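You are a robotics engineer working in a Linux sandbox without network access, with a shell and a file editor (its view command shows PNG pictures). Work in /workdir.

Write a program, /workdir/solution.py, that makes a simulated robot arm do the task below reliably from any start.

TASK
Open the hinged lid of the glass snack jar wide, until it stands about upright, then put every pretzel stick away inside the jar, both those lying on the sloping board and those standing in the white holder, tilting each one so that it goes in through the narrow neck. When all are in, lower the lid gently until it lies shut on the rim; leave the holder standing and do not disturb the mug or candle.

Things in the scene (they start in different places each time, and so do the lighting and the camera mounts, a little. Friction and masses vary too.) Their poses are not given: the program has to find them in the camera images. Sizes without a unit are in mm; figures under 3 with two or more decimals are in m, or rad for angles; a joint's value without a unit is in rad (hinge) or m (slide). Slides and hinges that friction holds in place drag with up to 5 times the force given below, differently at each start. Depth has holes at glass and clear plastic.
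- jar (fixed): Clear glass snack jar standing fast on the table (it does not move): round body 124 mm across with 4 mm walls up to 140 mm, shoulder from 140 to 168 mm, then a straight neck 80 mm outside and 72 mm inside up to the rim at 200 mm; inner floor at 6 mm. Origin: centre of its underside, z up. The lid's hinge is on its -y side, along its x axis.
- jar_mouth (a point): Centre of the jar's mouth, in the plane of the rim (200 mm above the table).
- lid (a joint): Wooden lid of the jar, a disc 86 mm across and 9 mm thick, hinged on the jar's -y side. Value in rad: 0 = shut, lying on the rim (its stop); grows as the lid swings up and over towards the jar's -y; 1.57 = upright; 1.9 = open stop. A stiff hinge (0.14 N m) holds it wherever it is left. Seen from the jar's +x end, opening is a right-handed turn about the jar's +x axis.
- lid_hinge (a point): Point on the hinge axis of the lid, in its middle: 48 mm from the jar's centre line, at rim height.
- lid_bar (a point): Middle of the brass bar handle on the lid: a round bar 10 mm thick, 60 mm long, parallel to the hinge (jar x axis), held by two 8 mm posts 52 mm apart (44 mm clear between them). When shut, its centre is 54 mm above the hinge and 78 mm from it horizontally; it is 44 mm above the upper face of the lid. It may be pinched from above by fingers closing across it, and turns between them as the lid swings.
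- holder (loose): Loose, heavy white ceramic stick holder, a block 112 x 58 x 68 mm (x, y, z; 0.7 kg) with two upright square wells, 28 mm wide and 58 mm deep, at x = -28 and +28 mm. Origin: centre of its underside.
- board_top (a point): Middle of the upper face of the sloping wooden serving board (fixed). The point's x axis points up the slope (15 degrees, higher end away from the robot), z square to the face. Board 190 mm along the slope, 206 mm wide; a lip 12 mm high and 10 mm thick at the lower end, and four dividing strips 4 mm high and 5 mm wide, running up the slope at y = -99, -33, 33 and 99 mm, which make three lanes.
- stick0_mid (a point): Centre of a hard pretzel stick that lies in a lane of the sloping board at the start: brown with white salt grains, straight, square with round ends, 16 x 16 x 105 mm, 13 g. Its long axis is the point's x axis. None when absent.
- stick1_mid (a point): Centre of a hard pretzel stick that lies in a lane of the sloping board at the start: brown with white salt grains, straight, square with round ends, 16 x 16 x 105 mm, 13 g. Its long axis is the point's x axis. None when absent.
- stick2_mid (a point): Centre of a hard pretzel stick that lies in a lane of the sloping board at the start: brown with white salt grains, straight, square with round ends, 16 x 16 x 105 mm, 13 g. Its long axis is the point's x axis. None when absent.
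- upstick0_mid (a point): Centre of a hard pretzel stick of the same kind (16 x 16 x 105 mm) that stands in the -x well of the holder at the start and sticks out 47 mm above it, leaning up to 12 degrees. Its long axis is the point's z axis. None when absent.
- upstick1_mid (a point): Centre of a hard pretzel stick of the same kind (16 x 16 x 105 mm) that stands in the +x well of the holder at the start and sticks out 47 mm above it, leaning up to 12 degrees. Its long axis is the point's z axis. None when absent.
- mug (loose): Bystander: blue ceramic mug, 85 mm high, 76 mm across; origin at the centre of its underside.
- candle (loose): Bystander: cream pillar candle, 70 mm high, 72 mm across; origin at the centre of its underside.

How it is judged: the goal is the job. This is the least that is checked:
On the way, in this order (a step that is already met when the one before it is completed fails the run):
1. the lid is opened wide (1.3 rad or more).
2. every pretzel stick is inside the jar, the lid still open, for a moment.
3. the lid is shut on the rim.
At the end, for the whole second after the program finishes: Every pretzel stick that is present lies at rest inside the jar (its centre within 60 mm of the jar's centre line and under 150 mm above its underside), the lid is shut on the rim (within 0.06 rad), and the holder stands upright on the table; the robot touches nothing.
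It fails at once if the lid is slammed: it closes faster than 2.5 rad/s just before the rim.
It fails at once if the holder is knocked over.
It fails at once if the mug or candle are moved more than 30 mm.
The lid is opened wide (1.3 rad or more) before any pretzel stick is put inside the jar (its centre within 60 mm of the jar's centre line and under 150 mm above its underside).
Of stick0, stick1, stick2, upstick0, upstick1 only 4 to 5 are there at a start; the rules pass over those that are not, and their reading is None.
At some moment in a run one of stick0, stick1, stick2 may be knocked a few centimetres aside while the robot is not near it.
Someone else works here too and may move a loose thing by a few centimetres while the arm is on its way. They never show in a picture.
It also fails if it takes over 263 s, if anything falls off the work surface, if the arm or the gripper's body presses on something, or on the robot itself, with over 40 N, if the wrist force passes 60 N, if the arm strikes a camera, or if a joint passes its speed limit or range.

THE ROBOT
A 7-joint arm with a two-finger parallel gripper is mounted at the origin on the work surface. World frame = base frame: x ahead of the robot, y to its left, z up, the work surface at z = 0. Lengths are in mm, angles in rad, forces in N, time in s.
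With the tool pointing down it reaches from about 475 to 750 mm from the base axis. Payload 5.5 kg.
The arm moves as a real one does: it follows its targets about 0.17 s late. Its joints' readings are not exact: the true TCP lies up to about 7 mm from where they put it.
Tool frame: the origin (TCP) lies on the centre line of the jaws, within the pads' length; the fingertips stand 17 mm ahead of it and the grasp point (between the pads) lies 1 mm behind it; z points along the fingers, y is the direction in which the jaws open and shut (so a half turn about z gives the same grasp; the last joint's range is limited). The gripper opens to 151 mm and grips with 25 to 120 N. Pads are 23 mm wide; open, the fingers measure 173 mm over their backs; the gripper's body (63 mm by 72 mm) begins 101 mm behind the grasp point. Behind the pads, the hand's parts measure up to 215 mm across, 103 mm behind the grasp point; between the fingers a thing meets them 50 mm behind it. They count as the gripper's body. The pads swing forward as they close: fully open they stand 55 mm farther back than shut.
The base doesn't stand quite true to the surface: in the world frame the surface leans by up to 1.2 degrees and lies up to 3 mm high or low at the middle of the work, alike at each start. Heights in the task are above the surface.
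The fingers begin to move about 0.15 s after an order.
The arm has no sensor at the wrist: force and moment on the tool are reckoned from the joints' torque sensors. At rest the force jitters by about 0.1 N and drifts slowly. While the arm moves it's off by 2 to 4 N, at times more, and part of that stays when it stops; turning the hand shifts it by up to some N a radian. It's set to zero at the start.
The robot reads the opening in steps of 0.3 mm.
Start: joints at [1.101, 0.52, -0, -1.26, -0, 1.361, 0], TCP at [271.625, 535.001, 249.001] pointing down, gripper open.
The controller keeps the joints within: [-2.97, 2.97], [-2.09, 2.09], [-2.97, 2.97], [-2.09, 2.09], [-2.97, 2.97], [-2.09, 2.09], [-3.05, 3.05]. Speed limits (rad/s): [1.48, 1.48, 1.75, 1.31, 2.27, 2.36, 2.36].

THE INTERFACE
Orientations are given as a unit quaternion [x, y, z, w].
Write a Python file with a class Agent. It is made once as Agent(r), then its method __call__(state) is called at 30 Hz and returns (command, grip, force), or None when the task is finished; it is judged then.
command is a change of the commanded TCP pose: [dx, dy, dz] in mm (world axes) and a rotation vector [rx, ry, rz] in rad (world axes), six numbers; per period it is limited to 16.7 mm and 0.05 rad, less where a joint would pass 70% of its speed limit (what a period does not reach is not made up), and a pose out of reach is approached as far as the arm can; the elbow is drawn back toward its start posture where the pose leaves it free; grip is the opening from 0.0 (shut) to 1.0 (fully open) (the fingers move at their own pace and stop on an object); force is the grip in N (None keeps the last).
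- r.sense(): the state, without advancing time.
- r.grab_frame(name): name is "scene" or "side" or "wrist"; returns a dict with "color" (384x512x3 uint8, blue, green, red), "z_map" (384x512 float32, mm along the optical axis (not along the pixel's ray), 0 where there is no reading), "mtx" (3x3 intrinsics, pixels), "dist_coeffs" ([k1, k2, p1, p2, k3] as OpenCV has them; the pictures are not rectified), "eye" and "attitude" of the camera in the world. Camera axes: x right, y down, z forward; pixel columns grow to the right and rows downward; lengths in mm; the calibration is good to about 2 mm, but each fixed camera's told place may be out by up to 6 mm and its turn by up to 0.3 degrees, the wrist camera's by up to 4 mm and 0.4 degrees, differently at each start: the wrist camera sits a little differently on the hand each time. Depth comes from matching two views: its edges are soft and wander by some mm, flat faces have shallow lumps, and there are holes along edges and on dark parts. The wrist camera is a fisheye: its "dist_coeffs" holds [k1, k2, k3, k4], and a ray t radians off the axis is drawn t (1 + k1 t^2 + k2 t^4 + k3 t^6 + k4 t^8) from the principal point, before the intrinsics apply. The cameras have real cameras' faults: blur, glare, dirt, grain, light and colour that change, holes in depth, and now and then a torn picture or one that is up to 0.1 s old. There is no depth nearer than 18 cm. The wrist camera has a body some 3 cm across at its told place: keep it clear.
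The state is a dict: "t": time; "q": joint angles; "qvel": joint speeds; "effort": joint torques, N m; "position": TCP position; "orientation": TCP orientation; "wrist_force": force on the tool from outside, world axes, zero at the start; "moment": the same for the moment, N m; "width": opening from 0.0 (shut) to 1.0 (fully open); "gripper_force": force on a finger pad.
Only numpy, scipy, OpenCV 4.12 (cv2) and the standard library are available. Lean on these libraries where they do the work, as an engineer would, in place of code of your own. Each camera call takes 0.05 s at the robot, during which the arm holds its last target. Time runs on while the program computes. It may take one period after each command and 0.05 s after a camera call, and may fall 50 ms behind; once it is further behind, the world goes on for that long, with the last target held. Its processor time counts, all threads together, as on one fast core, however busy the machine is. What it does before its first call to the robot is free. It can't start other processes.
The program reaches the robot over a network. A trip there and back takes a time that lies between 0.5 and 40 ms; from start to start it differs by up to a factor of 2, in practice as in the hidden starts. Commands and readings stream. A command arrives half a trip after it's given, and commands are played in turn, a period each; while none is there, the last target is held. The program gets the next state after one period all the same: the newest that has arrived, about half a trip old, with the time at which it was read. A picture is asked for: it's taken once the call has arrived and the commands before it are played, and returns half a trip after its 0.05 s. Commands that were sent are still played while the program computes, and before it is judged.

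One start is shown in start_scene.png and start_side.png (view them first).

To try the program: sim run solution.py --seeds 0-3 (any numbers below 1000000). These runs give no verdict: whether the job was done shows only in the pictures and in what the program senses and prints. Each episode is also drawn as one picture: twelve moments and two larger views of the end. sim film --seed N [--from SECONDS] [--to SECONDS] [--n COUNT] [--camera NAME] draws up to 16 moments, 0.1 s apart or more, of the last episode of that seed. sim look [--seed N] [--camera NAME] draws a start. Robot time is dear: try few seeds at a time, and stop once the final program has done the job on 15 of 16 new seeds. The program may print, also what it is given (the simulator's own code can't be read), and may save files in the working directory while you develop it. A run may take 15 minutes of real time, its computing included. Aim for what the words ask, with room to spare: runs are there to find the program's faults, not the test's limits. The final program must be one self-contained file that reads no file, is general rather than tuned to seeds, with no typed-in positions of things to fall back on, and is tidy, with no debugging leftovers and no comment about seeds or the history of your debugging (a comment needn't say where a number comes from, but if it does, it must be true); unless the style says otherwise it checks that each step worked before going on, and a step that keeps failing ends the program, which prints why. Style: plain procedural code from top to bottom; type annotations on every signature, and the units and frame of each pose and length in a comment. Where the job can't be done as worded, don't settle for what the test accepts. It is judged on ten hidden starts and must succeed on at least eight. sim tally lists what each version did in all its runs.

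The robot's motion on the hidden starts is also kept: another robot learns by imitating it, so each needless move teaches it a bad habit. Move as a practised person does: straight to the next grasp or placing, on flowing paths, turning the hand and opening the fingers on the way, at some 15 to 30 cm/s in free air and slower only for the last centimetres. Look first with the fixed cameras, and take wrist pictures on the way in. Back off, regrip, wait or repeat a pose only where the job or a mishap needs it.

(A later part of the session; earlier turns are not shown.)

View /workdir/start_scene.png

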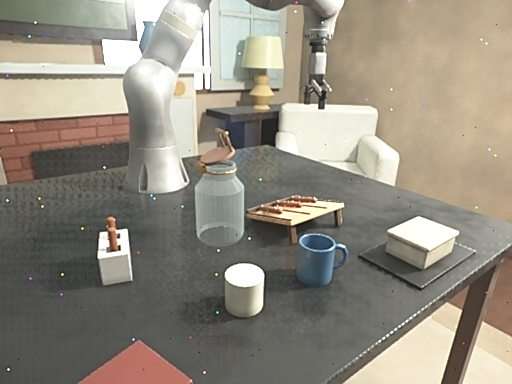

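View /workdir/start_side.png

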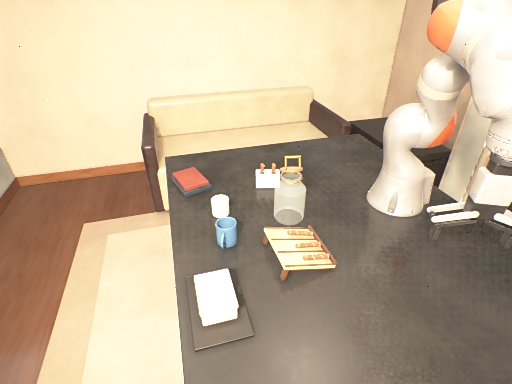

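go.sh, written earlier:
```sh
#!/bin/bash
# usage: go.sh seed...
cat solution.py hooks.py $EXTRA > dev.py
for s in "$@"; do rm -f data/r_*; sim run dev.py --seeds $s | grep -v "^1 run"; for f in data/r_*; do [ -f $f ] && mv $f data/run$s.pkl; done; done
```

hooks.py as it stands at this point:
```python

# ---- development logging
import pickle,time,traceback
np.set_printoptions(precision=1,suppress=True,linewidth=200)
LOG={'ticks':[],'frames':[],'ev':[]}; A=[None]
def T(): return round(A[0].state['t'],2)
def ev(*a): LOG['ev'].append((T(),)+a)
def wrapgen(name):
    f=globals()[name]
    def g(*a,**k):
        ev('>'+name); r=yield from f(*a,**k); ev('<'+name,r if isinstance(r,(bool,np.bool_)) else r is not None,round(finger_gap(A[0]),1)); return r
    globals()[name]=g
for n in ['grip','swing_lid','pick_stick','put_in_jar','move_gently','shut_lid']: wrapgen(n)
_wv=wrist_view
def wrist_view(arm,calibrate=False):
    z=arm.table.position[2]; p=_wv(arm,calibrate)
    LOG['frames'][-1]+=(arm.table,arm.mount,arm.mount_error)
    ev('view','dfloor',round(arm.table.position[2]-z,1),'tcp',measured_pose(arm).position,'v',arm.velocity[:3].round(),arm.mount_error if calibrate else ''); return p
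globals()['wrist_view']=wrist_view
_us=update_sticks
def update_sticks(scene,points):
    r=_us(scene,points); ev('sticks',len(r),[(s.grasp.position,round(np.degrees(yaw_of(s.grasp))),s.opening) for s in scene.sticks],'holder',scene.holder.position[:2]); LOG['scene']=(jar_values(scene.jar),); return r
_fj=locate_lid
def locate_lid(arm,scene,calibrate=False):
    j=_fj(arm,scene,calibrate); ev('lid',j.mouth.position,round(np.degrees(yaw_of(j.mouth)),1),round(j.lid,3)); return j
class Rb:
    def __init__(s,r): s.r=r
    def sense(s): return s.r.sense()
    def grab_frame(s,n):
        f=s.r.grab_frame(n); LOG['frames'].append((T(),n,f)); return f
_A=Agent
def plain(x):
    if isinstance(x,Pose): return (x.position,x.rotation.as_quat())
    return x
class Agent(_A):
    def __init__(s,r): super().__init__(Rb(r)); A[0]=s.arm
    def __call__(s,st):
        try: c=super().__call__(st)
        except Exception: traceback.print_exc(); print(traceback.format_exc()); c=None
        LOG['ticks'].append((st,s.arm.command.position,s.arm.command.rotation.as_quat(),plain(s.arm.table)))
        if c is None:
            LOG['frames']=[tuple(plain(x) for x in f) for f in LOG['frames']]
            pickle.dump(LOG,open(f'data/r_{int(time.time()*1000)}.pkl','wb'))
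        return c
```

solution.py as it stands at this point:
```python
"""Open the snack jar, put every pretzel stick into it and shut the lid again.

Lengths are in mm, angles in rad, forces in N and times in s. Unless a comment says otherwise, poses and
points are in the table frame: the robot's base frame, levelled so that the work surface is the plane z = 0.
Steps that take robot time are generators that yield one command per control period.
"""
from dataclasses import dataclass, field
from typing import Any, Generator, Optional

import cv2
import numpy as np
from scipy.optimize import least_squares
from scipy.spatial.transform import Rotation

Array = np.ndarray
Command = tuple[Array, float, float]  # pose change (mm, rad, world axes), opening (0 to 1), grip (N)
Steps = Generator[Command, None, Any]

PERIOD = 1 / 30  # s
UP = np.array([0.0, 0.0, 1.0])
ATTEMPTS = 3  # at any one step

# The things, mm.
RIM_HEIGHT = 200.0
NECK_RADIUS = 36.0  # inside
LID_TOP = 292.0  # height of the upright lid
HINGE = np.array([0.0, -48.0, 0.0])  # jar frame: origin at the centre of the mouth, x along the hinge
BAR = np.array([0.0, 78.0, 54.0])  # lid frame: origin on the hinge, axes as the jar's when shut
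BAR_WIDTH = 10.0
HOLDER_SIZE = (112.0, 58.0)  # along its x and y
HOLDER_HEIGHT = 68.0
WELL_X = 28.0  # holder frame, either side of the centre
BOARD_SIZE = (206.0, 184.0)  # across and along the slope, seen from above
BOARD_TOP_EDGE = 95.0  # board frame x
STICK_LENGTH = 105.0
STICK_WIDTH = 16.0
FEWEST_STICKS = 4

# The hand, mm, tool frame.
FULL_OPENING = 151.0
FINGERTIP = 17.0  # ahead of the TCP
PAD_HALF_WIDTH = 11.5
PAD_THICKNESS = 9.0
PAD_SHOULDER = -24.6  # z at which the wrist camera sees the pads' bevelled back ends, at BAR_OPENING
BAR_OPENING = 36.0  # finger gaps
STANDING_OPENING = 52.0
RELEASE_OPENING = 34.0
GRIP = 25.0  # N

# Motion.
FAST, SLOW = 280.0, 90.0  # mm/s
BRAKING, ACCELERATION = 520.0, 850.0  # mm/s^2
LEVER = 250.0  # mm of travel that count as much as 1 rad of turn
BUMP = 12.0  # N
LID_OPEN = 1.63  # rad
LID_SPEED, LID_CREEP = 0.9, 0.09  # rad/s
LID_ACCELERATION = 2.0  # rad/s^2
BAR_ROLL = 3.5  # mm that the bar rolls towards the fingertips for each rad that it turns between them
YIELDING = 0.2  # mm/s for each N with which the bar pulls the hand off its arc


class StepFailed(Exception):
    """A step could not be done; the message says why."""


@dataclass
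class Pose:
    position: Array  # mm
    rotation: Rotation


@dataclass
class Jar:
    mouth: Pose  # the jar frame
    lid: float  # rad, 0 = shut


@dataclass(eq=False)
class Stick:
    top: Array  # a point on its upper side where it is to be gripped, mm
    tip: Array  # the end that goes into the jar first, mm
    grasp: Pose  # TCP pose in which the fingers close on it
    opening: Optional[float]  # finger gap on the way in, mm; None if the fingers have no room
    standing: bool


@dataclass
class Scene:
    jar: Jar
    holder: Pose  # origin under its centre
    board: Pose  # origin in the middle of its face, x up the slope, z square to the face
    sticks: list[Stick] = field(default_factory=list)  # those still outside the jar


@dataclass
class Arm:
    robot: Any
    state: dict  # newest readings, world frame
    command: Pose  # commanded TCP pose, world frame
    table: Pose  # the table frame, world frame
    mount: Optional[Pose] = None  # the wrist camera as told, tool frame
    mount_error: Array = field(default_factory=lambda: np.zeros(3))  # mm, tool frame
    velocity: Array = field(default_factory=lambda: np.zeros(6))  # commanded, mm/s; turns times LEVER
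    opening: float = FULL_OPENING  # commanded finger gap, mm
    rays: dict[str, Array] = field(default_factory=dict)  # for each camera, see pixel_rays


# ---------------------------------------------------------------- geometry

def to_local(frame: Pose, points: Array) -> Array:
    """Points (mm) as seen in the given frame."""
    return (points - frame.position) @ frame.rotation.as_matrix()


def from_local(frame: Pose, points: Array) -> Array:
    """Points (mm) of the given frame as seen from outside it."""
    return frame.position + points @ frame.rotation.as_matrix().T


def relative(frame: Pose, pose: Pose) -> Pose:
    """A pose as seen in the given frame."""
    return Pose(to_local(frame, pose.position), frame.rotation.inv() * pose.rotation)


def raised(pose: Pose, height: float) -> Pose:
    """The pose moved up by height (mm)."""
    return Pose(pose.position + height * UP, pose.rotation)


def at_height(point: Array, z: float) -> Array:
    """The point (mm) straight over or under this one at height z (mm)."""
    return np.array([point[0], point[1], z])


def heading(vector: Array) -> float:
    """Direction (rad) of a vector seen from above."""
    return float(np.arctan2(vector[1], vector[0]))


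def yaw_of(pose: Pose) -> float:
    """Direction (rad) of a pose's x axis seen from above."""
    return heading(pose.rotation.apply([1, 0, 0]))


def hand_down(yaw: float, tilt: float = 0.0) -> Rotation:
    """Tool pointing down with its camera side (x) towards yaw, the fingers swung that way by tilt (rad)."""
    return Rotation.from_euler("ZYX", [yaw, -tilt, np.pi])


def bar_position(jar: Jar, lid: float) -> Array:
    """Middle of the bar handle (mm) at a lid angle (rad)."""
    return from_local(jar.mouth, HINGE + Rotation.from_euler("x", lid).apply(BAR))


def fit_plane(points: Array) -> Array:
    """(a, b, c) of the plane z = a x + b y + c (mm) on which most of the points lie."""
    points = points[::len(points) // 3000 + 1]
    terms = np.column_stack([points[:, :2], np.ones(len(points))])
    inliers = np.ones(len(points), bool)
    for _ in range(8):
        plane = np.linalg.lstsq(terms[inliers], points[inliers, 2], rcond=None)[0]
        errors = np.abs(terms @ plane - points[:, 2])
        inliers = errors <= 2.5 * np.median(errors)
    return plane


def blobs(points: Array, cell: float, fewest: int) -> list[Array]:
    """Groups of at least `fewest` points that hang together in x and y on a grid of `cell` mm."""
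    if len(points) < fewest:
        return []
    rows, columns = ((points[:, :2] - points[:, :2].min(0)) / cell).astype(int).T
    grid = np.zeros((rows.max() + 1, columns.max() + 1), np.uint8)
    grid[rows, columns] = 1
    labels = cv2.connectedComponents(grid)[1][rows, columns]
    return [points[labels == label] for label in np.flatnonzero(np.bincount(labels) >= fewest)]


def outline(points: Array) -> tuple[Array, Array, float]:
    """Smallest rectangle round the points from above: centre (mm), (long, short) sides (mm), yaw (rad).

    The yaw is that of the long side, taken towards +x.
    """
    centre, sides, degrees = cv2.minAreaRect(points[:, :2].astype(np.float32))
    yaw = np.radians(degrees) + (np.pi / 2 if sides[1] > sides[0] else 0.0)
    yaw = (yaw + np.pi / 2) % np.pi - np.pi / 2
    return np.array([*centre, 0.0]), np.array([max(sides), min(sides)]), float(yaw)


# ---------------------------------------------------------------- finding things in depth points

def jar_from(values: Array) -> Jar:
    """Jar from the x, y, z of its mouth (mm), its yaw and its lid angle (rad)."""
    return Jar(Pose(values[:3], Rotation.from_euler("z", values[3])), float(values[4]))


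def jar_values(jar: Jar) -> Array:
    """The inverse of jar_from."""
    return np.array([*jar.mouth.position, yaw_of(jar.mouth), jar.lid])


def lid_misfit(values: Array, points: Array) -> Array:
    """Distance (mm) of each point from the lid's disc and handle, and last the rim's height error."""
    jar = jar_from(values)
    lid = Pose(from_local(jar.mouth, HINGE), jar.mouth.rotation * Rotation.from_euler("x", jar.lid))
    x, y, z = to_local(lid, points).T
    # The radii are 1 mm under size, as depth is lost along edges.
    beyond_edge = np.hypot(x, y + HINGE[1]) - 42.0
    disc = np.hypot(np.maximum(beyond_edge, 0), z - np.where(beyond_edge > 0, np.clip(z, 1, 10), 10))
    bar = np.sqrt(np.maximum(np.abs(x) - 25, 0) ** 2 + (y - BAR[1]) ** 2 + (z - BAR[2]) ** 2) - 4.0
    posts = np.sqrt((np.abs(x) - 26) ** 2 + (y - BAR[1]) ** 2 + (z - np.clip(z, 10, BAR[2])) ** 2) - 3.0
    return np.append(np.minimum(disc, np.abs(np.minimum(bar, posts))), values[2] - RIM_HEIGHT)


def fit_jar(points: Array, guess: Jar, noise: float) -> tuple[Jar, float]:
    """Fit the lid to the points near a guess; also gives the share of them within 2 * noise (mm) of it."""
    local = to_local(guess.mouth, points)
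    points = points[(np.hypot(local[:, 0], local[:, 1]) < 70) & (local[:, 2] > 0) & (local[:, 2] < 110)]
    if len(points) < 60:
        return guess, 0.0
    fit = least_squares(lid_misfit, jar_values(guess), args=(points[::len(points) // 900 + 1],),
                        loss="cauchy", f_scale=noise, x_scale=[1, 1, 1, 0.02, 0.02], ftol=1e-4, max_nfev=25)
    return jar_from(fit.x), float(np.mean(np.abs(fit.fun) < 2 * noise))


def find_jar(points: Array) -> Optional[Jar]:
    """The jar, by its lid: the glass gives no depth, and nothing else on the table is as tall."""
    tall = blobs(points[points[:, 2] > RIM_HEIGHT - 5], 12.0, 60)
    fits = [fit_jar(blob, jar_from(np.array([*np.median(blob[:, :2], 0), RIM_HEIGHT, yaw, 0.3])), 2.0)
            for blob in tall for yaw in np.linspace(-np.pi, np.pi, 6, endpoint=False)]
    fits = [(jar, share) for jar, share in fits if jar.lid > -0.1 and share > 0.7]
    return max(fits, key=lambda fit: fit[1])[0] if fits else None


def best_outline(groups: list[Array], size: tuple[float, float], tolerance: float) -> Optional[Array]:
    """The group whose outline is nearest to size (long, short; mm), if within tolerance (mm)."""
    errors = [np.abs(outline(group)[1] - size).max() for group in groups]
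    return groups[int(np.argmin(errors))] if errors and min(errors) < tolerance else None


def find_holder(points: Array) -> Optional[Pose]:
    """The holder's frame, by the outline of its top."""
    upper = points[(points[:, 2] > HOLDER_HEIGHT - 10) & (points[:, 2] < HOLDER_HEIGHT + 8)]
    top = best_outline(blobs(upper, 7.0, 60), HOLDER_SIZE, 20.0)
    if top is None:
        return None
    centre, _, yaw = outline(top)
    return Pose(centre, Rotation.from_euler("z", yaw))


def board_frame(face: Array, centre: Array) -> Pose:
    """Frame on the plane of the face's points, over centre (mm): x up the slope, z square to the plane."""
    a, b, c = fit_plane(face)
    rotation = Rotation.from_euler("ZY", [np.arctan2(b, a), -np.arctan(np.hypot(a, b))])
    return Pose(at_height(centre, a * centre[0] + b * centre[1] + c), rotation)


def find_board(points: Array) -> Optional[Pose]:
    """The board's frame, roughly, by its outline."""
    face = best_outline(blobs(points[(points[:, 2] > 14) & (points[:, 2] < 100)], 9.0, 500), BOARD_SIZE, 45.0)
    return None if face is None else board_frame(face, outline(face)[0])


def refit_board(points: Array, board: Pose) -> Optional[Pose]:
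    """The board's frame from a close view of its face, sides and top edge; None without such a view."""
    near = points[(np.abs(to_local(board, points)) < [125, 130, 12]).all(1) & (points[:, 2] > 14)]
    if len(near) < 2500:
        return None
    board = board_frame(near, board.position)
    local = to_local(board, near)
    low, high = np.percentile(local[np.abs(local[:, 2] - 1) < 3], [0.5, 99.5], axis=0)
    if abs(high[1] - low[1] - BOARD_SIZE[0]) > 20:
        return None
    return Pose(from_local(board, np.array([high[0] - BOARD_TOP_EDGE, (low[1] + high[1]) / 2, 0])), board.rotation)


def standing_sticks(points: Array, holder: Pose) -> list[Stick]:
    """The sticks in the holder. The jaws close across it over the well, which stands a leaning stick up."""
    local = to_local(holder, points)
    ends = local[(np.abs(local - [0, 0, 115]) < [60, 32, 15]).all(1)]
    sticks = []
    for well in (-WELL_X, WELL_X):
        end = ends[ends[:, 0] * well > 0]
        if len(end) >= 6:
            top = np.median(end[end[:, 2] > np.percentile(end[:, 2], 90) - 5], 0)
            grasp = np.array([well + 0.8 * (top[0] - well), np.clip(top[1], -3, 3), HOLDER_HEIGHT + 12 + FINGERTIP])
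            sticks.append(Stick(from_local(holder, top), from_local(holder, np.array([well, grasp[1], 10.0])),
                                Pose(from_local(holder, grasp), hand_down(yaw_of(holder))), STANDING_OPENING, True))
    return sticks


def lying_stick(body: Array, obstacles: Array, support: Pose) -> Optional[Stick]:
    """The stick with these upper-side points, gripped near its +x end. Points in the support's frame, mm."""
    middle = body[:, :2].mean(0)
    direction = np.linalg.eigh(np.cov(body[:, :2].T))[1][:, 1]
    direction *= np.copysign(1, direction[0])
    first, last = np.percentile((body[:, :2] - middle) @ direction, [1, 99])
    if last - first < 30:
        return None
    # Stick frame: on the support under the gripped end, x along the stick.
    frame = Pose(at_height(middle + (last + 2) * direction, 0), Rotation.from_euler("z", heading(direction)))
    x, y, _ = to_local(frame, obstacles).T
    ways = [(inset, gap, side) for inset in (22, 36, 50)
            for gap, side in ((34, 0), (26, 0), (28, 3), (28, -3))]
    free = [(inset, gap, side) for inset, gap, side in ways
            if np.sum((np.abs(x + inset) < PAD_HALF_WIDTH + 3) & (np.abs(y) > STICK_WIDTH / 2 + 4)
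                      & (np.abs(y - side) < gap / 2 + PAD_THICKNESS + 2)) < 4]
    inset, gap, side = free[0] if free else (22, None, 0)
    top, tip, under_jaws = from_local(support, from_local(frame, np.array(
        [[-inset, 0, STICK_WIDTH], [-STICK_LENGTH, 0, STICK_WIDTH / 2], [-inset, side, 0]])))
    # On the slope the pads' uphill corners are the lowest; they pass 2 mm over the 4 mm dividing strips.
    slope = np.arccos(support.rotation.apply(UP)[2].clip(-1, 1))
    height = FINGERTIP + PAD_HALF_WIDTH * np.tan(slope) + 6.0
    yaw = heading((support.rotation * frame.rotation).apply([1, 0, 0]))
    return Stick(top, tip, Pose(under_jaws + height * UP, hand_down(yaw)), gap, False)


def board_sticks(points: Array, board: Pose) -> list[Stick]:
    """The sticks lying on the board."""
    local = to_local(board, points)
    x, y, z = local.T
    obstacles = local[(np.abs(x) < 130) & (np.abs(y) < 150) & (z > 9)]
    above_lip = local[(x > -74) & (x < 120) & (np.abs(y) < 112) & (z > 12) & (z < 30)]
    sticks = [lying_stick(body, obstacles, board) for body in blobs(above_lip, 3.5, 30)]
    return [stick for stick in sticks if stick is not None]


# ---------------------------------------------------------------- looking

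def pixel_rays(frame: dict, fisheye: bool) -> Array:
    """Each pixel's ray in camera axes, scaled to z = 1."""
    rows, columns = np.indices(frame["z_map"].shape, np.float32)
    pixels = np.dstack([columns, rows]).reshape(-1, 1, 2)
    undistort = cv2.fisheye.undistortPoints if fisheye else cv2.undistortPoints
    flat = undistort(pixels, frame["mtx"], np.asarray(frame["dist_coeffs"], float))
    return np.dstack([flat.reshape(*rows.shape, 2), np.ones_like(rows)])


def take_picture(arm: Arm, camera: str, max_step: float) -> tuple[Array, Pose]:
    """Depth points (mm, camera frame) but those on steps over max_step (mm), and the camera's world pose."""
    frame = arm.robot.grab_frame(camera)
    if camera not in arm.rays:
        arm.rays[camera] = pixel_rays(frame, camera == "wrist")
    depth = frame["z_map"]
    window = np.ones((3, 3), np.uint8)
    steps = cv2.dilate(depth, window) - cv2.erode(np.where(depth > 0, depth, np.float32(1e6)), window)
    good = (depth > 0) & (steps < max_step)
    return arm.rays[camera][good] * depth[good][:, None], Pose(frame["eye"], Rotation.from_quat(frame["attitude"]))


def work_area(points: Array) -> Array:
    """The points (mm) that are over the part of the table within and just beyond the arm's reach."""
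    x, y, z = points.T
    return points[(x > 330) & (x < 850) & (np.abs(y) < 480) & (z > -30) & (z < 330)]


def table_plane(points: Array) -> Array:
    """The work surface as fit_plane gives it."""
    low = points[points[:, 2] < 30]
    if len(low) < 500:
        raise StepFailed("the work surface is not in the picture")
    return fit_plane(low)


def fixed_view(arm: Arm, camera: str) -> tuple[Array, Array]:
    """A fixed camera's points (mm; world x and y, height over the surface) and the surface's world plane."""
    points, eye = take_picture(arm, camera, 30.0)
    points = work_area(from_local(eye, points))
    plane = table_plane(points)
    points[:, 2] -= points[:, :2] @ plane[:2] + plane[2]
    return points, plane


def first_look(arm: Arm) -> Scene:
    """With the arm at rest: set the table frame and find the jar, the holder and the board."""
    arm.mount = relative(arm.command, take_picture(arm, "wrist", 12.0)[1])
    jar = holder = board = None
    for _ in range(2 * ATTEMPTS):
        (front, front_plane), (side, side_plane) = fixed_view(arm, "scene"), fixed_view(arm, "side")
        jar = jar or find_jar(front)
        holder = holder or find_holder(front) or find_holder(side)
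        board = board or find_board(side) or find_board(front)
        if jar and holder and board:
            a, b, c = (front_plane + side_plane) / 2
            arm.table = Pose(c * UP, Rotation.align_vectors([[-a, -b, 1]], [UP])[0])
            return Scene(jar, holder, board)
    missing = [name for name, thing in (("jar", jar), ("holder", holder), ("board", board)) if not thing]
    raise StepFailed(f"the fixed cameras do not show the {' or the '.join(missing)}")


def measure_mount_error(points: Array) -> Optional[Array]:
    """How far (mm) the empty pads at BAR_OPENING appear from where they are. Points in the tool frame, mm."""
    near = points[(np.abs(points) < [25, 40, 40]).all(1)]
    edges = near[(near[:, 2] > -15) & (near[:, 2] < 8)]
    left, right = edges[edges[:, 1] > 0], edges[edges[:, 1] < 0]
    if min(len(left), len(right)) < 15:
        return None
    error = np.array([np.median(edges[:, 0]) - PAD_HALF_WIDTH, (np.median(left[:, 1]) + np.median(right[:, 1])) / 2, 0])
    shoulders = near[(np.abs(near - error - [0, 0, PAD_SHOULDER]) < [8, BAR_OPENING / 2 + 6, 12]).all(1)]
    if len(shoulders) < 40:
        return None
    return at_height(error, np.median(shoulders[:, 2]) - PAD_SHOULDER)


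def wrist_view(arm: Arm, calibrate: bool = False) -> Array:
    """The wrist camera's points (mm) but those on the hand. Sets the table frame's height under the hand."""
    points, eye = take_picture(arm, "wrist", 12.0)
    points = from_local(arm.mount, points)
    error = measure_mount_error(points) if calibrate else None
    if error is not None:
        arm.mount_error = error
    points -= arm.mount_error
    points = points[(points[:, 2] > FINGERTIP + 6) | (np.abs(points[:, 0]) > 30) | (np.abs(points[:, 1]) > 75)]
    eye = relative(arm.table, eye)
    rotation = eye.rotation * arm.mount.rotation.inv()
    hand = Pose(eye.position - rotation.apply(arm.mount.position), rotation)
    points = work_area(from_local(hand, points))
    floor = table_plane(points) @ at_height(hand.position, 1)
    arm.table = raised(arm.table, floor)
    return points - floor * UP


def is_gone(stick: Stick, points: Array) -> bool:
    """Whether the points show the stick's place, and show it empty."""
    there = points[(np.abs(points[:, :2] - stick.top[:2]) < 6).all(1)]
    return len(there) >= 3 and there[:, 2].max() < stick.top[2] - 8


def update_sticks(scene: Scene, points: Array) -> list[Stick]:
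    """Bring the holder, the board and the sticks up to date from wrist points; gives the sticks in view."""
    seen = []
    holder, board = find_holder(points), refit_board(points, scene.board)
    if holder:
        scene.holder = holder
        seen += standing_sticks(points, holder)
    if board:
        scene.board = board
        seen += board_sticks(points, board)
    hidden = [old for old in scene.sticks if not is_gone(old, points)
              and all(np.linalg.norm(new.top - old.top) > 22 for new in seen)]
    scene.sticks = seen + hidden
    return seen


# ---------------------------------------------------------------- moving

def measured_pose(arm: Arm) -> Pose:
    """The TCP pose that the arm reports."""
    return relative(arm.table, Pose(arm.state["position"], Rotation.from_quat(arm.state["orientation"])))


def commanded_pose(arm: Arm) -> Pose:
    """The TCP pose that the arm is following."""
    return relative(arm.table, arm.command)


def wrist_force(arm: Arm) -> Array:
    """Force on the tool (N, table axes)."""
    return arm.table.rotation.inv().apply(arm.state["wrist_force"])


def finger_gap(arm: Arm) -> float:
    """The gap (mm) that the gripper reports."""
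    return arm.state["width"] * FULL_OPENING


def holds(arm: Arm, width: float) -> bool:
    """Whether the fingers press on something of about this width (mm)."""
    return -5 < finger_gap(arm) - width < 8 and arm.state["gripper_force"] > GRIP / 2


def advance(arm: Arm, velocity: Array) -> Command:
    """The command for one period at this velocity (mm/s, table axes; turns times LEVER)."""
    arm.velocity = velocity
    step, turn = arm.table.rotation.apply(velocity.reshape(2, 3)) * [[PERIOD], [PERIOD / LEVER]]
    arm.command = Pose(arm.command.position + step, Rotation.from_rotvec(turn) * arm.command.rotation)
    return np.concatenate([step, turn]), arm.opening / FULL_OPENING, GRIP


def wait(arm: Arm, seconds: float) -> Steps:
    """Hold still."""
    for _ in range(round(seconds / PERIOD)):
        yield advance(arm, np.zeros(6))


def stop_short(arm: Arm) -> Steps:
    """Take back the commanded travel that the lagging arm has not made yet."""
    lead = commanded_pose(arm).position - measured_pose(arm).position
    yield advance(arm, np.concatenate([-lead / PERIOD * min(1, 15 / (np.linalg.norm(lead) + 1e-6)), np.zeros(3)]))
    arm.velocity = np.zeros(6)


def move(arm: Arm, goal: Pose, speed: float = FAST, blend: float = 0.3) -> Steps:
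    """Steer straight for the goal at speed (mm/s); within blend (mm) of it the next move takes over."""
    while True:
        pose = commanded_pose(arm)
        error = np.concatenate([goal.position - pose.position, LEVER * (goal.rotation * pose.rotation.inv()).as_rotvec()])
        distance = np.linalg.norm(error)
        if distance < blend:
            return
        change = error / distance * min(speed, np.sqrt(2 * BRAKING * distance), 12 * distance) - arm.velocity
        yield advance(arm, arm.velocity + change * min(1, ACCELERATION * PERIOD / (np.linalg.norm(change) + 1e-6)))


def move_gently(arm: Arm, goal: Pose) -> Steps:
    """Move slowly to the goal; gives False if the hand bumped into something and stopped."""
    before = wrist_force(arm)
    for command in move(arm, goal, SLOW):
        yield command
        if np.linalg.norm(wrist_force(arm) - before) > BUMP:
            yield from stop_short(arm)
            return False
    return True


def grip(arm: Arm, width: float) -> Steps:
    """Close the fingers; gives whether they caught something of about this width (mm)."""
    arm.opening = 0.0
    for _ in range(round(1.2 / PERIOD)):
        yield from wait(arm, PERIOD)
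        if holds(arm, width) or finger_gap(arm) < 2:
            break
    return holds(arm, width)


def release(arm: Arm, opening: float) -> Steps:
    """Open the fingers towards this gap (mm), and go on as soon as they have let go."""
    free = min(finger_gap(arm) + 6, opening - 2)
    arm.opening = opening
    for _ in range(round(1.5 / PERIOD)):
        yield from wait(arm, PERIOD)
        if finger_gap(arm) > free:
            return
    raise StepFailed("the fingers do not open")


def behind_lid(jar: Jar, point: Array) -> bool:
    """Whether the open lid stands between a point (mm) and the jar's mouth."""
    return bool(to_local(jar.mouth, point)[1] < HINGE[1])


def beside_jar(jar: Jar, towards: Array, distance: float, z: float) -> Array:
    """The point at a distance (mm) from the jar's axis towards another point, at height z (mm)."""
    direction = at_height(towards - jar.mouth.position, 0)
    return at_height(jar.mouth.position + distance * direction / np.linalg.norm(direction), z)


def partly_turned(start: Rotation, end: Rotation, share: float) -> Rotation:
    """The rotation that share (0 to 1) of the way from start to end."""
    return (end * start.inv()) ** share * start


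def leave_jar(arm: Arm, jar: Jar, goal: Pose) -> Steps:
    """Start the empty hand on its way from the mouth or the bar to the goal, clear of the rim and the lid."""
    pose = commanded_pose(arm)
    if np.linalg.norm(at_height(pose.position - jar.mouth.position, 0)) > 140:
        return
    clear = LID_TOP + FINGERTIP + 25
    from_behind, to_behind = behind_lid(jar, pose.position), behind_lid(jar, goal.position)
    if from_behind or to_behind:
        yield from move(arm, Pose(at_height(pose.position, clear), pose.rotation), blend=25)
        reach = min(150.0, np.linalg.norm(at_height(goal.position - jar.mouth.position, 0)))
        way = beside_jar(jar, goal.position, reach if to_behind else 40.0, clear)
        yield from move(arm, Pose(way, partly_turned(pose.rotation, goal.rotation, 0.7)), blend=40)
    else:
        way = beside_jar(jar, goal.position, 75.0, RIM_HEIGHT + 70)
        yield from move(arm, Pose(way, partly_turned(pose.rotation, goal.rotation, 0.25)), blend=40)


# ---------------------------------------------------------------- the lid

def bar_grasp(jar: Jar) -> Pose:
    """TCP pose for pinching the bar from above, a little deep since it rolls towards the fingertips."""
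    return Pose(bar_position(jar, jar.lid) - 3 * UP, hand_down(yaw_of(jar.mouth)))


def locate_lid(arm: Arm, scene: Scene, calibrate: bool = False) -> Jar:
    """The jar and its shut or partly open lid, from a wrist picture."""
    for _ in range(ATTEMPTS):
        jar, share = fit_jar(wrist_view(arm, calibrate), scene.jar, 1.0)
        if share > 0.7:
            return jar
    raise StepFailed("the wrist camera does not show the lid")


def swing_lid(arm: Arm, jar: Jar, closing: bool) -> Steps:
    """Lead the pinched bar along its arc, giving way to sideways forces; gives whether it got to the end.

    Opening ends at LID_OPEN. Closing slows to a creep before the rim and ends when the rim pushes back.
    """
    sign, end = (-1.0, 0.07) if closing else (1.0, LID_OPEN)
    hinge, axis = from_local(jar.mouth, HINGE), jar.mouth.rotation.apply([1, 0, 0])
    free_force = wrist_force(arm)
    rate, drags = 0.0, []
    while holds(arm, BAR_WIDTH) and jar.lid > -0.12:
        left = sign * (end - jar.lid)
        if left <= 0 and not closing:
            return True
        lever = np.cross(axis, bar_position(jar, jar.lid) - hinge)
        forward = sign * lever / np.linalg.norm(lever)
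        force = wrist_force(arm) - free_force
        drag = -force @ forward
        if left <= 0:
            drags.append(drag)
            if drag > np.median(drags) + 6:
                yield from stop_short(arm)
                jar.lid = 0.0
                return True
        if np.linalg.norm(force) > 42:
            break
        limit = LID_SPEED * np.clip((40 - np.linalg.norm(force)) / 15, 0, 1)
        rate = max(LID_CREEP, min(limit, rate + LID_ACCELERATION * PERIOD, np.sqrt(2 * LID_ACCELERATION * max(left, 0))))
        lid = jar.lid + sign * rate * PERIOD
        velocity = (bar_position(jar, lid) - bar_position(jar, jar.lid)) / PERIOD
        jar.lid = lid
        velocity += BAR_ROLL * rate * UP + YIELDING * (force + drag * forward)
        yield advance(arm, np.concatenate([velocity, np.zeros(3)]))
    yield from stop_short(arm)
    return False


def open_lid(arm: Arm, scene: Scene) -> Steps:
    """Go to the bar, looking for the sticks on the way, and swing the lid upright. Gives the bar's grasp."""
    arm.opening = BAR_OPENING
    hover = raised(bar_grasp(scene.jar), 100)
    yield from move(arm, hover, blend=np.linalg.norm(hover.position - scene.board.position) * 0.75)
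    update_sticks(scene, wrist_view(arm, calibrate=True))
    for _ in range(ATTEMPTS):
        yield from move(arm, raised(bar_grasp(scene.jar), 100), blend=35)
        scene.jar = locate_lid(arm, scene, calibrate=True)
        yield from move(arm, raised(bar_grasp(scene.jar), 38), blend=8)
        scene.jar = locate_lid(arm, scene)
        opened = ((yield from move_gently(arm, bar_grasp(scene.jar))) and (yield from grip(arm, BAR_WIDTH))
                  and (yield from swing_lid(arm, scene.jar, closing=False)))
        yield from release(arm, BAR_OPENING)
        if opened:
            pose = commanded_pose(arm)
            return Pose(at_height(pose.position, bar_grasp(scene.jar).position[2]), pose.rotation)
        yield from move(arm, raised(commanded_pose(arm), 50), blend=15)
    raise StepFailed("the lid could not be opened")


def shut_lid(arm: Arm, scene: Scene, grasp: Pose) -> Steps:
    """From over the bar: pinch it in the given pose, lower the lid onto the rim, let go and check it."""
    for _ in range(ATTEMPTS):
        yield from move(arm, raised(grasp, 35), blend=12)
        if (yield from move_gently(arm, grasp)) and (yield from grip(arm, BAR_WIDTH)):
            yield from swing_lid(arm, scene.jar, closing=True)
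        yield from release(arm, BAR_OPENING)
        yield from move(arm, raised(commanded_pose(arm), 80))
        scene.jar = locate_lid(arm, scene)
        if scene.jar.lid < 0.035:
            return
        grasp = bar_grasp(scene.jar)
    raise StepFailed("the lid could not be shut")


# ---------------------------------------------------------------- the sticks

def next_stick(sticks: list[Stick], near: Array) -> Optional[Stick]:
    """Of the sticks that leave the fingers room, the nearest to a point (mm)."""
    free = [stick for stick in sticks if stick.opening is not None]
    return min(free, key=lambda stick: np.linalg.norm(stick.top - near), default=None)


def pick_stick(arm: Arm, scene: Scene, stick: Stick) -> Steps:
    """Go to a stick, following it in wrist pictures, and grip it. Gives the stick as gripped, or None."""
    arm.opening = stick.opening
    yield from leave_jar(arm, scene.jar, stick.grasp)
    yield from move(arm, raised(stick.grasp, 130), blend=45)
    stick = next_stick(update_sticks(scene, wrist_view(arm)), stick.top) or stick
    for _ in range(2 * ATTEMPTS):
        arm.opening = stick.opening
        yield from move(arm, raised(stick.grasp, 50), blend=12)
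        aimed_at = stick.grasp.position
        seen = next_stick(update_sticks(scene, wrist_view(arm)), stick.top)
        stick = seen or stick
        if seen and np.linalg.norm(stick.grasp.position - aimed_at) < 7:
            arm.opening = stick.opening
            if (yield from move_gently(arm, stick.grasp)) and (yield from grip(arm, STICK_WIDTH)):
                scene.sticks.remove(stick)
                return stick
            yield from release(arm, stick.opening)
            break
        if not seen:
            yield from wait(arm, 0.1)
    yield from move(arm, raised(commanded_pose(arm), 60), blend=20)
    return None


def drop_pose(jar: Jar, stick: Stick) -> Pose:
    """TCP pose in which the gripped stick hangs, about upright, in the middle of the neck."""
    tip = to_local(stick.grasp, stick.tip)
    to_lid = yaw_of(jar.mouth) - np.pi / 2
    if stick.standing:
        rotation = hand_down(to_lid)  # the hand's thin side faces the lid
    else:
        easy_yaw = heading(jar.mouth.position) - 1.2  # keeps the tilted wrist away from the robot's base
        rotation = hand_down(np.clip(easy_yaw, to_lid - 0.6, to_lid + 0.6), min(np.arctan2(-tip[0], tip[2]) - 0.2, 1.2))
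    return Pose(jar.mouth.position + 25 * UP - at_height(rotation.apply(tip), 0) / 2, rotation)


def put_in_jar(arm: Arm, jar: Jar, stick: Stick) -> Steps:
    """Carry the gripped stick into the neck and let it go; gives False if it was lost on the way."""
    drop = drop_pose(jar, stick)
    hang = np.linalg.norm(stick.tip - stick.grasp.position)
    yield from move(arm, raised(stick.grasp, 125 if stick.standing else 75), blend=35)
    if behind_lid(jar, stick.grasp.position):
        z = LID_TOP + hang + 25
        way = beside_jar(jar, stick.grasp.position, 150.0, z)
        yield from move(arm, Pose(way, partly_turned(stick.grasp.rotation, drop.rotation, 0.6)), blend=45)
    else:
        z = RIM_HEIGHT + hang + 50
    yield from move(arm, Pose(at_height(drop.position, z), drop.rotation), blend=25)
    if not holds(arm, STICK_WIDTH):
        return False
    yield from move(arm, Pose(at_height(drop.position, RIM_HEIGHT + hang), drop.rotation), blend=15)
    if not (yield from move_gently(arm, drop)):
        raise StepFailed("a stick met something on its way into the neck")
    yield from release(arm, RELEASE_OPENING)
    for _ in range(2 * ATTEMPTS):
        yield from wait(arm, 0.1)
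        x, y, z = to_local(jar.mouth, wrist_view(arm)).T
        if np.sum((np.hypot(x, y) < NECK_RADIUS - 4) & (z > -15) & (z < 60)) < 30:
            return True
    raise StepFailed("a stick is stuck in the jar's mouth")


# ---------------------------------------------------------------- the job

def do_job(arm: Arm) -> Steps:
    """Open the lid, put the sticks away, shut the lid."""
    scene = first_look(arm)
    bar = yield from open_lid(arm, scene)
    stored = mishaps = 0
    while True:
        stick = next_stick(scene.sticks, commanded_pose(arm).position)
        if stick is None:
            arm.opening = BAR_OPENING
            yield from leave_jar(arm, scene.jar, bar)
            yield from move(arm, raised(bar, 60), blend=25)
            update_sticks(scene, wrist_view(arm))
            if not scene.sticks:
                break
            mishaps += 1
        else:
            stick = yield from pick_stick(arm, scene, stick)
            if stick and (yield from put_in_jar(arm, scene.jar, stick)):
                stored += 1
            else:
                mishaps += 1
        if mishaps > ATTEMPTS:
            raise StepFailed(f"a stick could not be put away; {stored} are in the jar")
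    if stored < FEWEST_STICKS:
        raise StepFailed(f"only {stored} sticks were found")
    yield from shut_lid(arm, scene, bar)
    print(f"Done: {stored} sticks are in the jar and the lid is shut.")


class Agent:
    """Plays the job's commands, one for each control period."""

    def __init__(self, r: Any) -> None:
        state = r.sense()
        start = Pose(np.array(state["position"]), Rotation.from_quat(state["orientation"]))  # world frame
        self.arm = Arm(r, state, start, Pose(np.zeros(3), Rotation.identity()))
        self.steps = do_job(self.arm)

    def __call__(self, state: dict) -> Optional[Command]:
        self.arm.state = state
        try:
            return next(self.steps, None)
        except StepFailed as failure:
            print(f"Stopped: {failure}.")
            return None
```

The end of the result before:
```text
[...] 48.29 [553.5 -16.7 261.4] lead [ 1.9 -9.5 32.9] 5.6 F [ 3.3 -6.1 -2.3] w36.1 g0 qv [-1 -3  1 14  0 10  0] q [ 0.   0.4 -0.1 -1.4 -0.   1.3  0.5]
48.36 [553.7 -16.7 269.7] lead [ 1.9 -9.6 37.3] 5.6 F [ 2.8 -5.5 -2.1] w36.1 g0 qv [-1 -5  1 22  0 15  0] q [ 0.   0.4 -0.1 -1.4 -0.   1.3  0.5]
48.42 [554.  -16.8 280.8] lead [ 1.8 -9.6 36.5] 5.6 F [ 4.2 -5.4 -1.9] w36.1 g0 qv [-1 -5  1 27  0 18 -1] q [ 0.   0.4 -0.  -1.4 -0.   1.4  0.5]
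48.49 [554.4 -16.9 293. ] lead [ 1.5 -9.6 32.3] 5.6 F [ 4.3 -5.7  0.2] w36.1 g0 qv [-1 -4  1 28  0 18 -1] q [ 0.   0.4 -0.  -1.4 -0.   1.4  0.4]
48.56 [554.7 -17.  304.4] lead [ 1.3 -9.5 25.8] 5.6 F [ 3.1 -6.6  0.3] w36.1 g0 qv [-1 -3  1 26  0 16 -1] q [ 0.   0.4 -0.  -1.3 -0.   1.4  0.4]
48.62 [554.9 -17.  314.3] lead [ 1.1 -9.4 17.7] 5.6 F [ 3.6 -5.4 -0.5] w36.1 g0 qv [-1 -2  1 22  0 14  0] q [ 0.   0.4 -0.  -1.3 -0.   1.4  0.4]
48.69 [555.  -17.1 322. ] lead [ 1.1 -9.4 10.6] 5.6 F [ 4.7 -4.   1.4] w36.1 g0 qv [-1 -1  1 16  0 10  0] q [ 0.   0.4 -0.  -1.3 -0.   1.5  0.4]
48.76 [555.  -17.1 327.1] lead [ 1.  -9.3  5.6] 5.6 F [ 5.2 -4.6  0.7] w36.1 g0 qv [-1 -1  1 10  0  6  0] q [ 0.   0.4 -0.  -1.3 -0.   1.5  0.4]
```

```bash
cd /workdir; python3 - <<'E'
import re
s=open('solution.py').read()
s=s.replace('''# Motion.
FAST, SLOW = 280.0, 90.0  # mm/s
''','''# The arm, stretched upright: each joint's axis, and the length (mm) from it to the next joint or the TCP.
JOINT_AXES = np.array([[0, 0, 1], [0, 1, 0], [0, 0, 1], [0, -1, 0], [0, 0, 1], [0, 1, 0], [0, 0, 1]])
LINKS = (360.0, 0.0, 420.0, 0.0, 400.0, 0.0, 392.4)
JOINT_SPEEDS = 0.57 * np.array([1.48, 1.48, 1.75, 1.31, 2.27, 2.36, 2.36])  # rad/s; from 70% on, travel is lost

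# Motion.
FAST, SLOW = 280.0, 115.0  # mm/s
''')
s=s.replace('''def move(arm: Arm, goal''','''def top_speed(arm: Arm, direction: Array) -> float:
    """The speed (mm/s) along a unit direction (as Arm.velocity) at which a joint reaches JOINT_SPEEDS."""
    link, point, axes, points = np.eye(3), np.zeros(3), [], []
    for axis, turn, length in zip(JOINT_AXES, Rotation.from_rotvec(JOINT_AXES * arm.state["q"][:, None]).as_matrix(), LINKS):
        axes.append(link @ axis)
        points.append(point)
        link = link @ turn
        point = point + length * link[:, 2]
    jacobian = np.hstack([np.cross(axes, point - np.array(points)), LEVER * np.array(axes)]).T
    return float(1 / np.max(np.abs(np.linalg.pinv(jacobian) @ direction) / JOINT_SPEEDS))


def move(arm: Arm, goal''')
s=s.replace('''        change = error / distance * min(speed, np.sqrt(2 * BRAKING * distance), 12 * distance) - arm.velocity
''','''        direction = error / distance
        change = direction * min(speed, top_speed(arm, direction), np.sqrt(2 * BRAKING * distance), 12 * distance)
        change -= arm.velocity
''')
s=s.replace('''"""Lead the pinched bar along its arc, giving way to sideways forces; gives whether it got to the end.''','''"""Pinch the bar and lead it along its arc, giving way to sideways forces; gives whether it got to the end.''')
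s=s.replace('''    free_force = wrist_force(arm)
''','''    free_force = wrist_force(arm)
    yield from grip(arm, BAR_WIDTH)
''')
s=s.replace('''        opened = ((yield from move_gently(arm, bar_grasp(scene.jar))) and (yield from grip(arm, BAR_WIDTH))
                  and (yield from swing_lid(arm, scene.jar, closing=False)))
''','''        arrived = yield from move_gently(arm, bar_grasp(scene.jar))
        opened = arrived and (yield from swing_lid(arm, scene.jar, closing=False))
''')
s=s.replace('''if (yield from move_gently(arm, grasp)) and (yield from grip(arm, BAR_WIDTH)):''','''if (yield from move_gently(arm, grasp)):''')
s=s.replace('''def locate_lid(arm: Arm, scene: Scene, calibrate: bool = False) -> Jar:
    """The jar and its shut or partly open lid, from a wrist picture."""
    for _ in range(ATTEMPTS):
        jar, share = fit_jar(wrist_view(arm, calibrate), scene.jar, 1.0)
        if share > 0.7:
            return jar
''','''def locate_lid(arm: Arm, scene: Scene, calibrate: bool = False) -> Array:
    """Bring the jar and its shut or partly open lid up to date from a wrist picture; gives its points (mm)."""
    for _ in range(ATTEMPTS):
        points = wrist_view(arm, calibrate)
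        jar, share = fit_jar(points, scene.jar, 1.0)
        if share > 0.7:
            scene.jar = jar
            return points
''')
s=s.replace("scene.jar = locate_lid(arm, scene, calibrate=True)","update_sticks(scene, locate_lid(arm, scene, calibrate=True))")
s=s.replace("scene.jar = locate_lid(arm, scene)","locate_lid(arm, scene)")
s=s.replace('''        stick = next_stick(scene.sticks, commanded_pose(arm).position)
''','''        here = commanded_pose(arm).position
        stick = next_stick([stick for stick in scene.sticks if not stick.standing], here) or next_stick(scene.sticks, here)
''')
open('solution.py','w').write(s)
h=open('hooks.py').read()
h=h.replace("j=_fj(arm,scene,calibrate); ev(","p=_fj(arm,scene,calibrate); j=scene.jar; LOG.setdefault('jar',[]).append(jar_values(j)); ev(").replace("round(j.lid,3)); return j","round(j.lid,3)); return p")
open('hooks.py','w').write(h)
E
cat > t2.py <<'E'
import pickle
from solution import *
L=pickle.load(open('data/run0.pkl','rb'));T=L['ticks']
lim=np.array([1.48,1.48,1.75,1.31,2.27,2.36,2.36]);e=[]
for i in range(1,len(T)-1):
    a,m,b=T[i-1][0],T[i][0],T[i+1][0];dt=b['t']-a['t']
    if dt>.07: continue
    v=np.r_[b['position']-a['position'],LEVER*(Rotation.from_quat(b['orientation'])*Rotation.from_quat(a['orientation']).inv()).as_rotvec()]/dt
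    n=np.linalg.norm(v)
    if n>150: e.append((0.57*n/top_speed(Arm(None,m,None,None),v/n),np.max(abs(m['qvel'])/lim)))
e=np.array(e);d=e[:,1]-e[:,0];print(d.mean(),d.std(),d.max(),d[e[:,1]>.5].max())
E
python3 t2.py; ./go.sh 1 2 3
```

```text
0.003130127185955899 0.01045352008403561 0.05525596251969883 0.00026831357627721264
seed 1: ran (56.23 s)
  peaks (forces smoothed over 0.04 s; joint_speed as a share of its limit): {'wrist_N': 18.64, 'joint_speed': 0.52}; upsets: ['stick1 knocked at 38.7 s']
  printed:
    Done: 5 sticks are in the jar and the lid is shut.
seed 1 drawn, picture: /workdir/pics/film_30_1.png
seed 2: ran (53.88 s)
  peaks (forces smoothed over 0.04 s; joint_speed as a share of its limit): {'wrist_N': 16.38, 'joint_speed': 0.66}; upsets: ['stick2 knocked at 51.5 s']
  printed:
    Done: 5 sticks are in the jar and the lid is shut.
seed 2 drawn, picture: /workdir/pics/film_31_2.png
seed 3: ran (49.16 s, 0.06 s of it while the program computed)
  peaks (forces smoothed over 0.04 s; joint_speed as a share of its limit): {'wrist_N': 22.33, 'joint_speed': 0.56}; upsets: ['stick2 knocked at 32.2 s']
  printed:
    Done: 4 sticks are in the jar and the lid is shut.
seed 3 drawn, picture: /workdir/pics/film_32_3.png
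```

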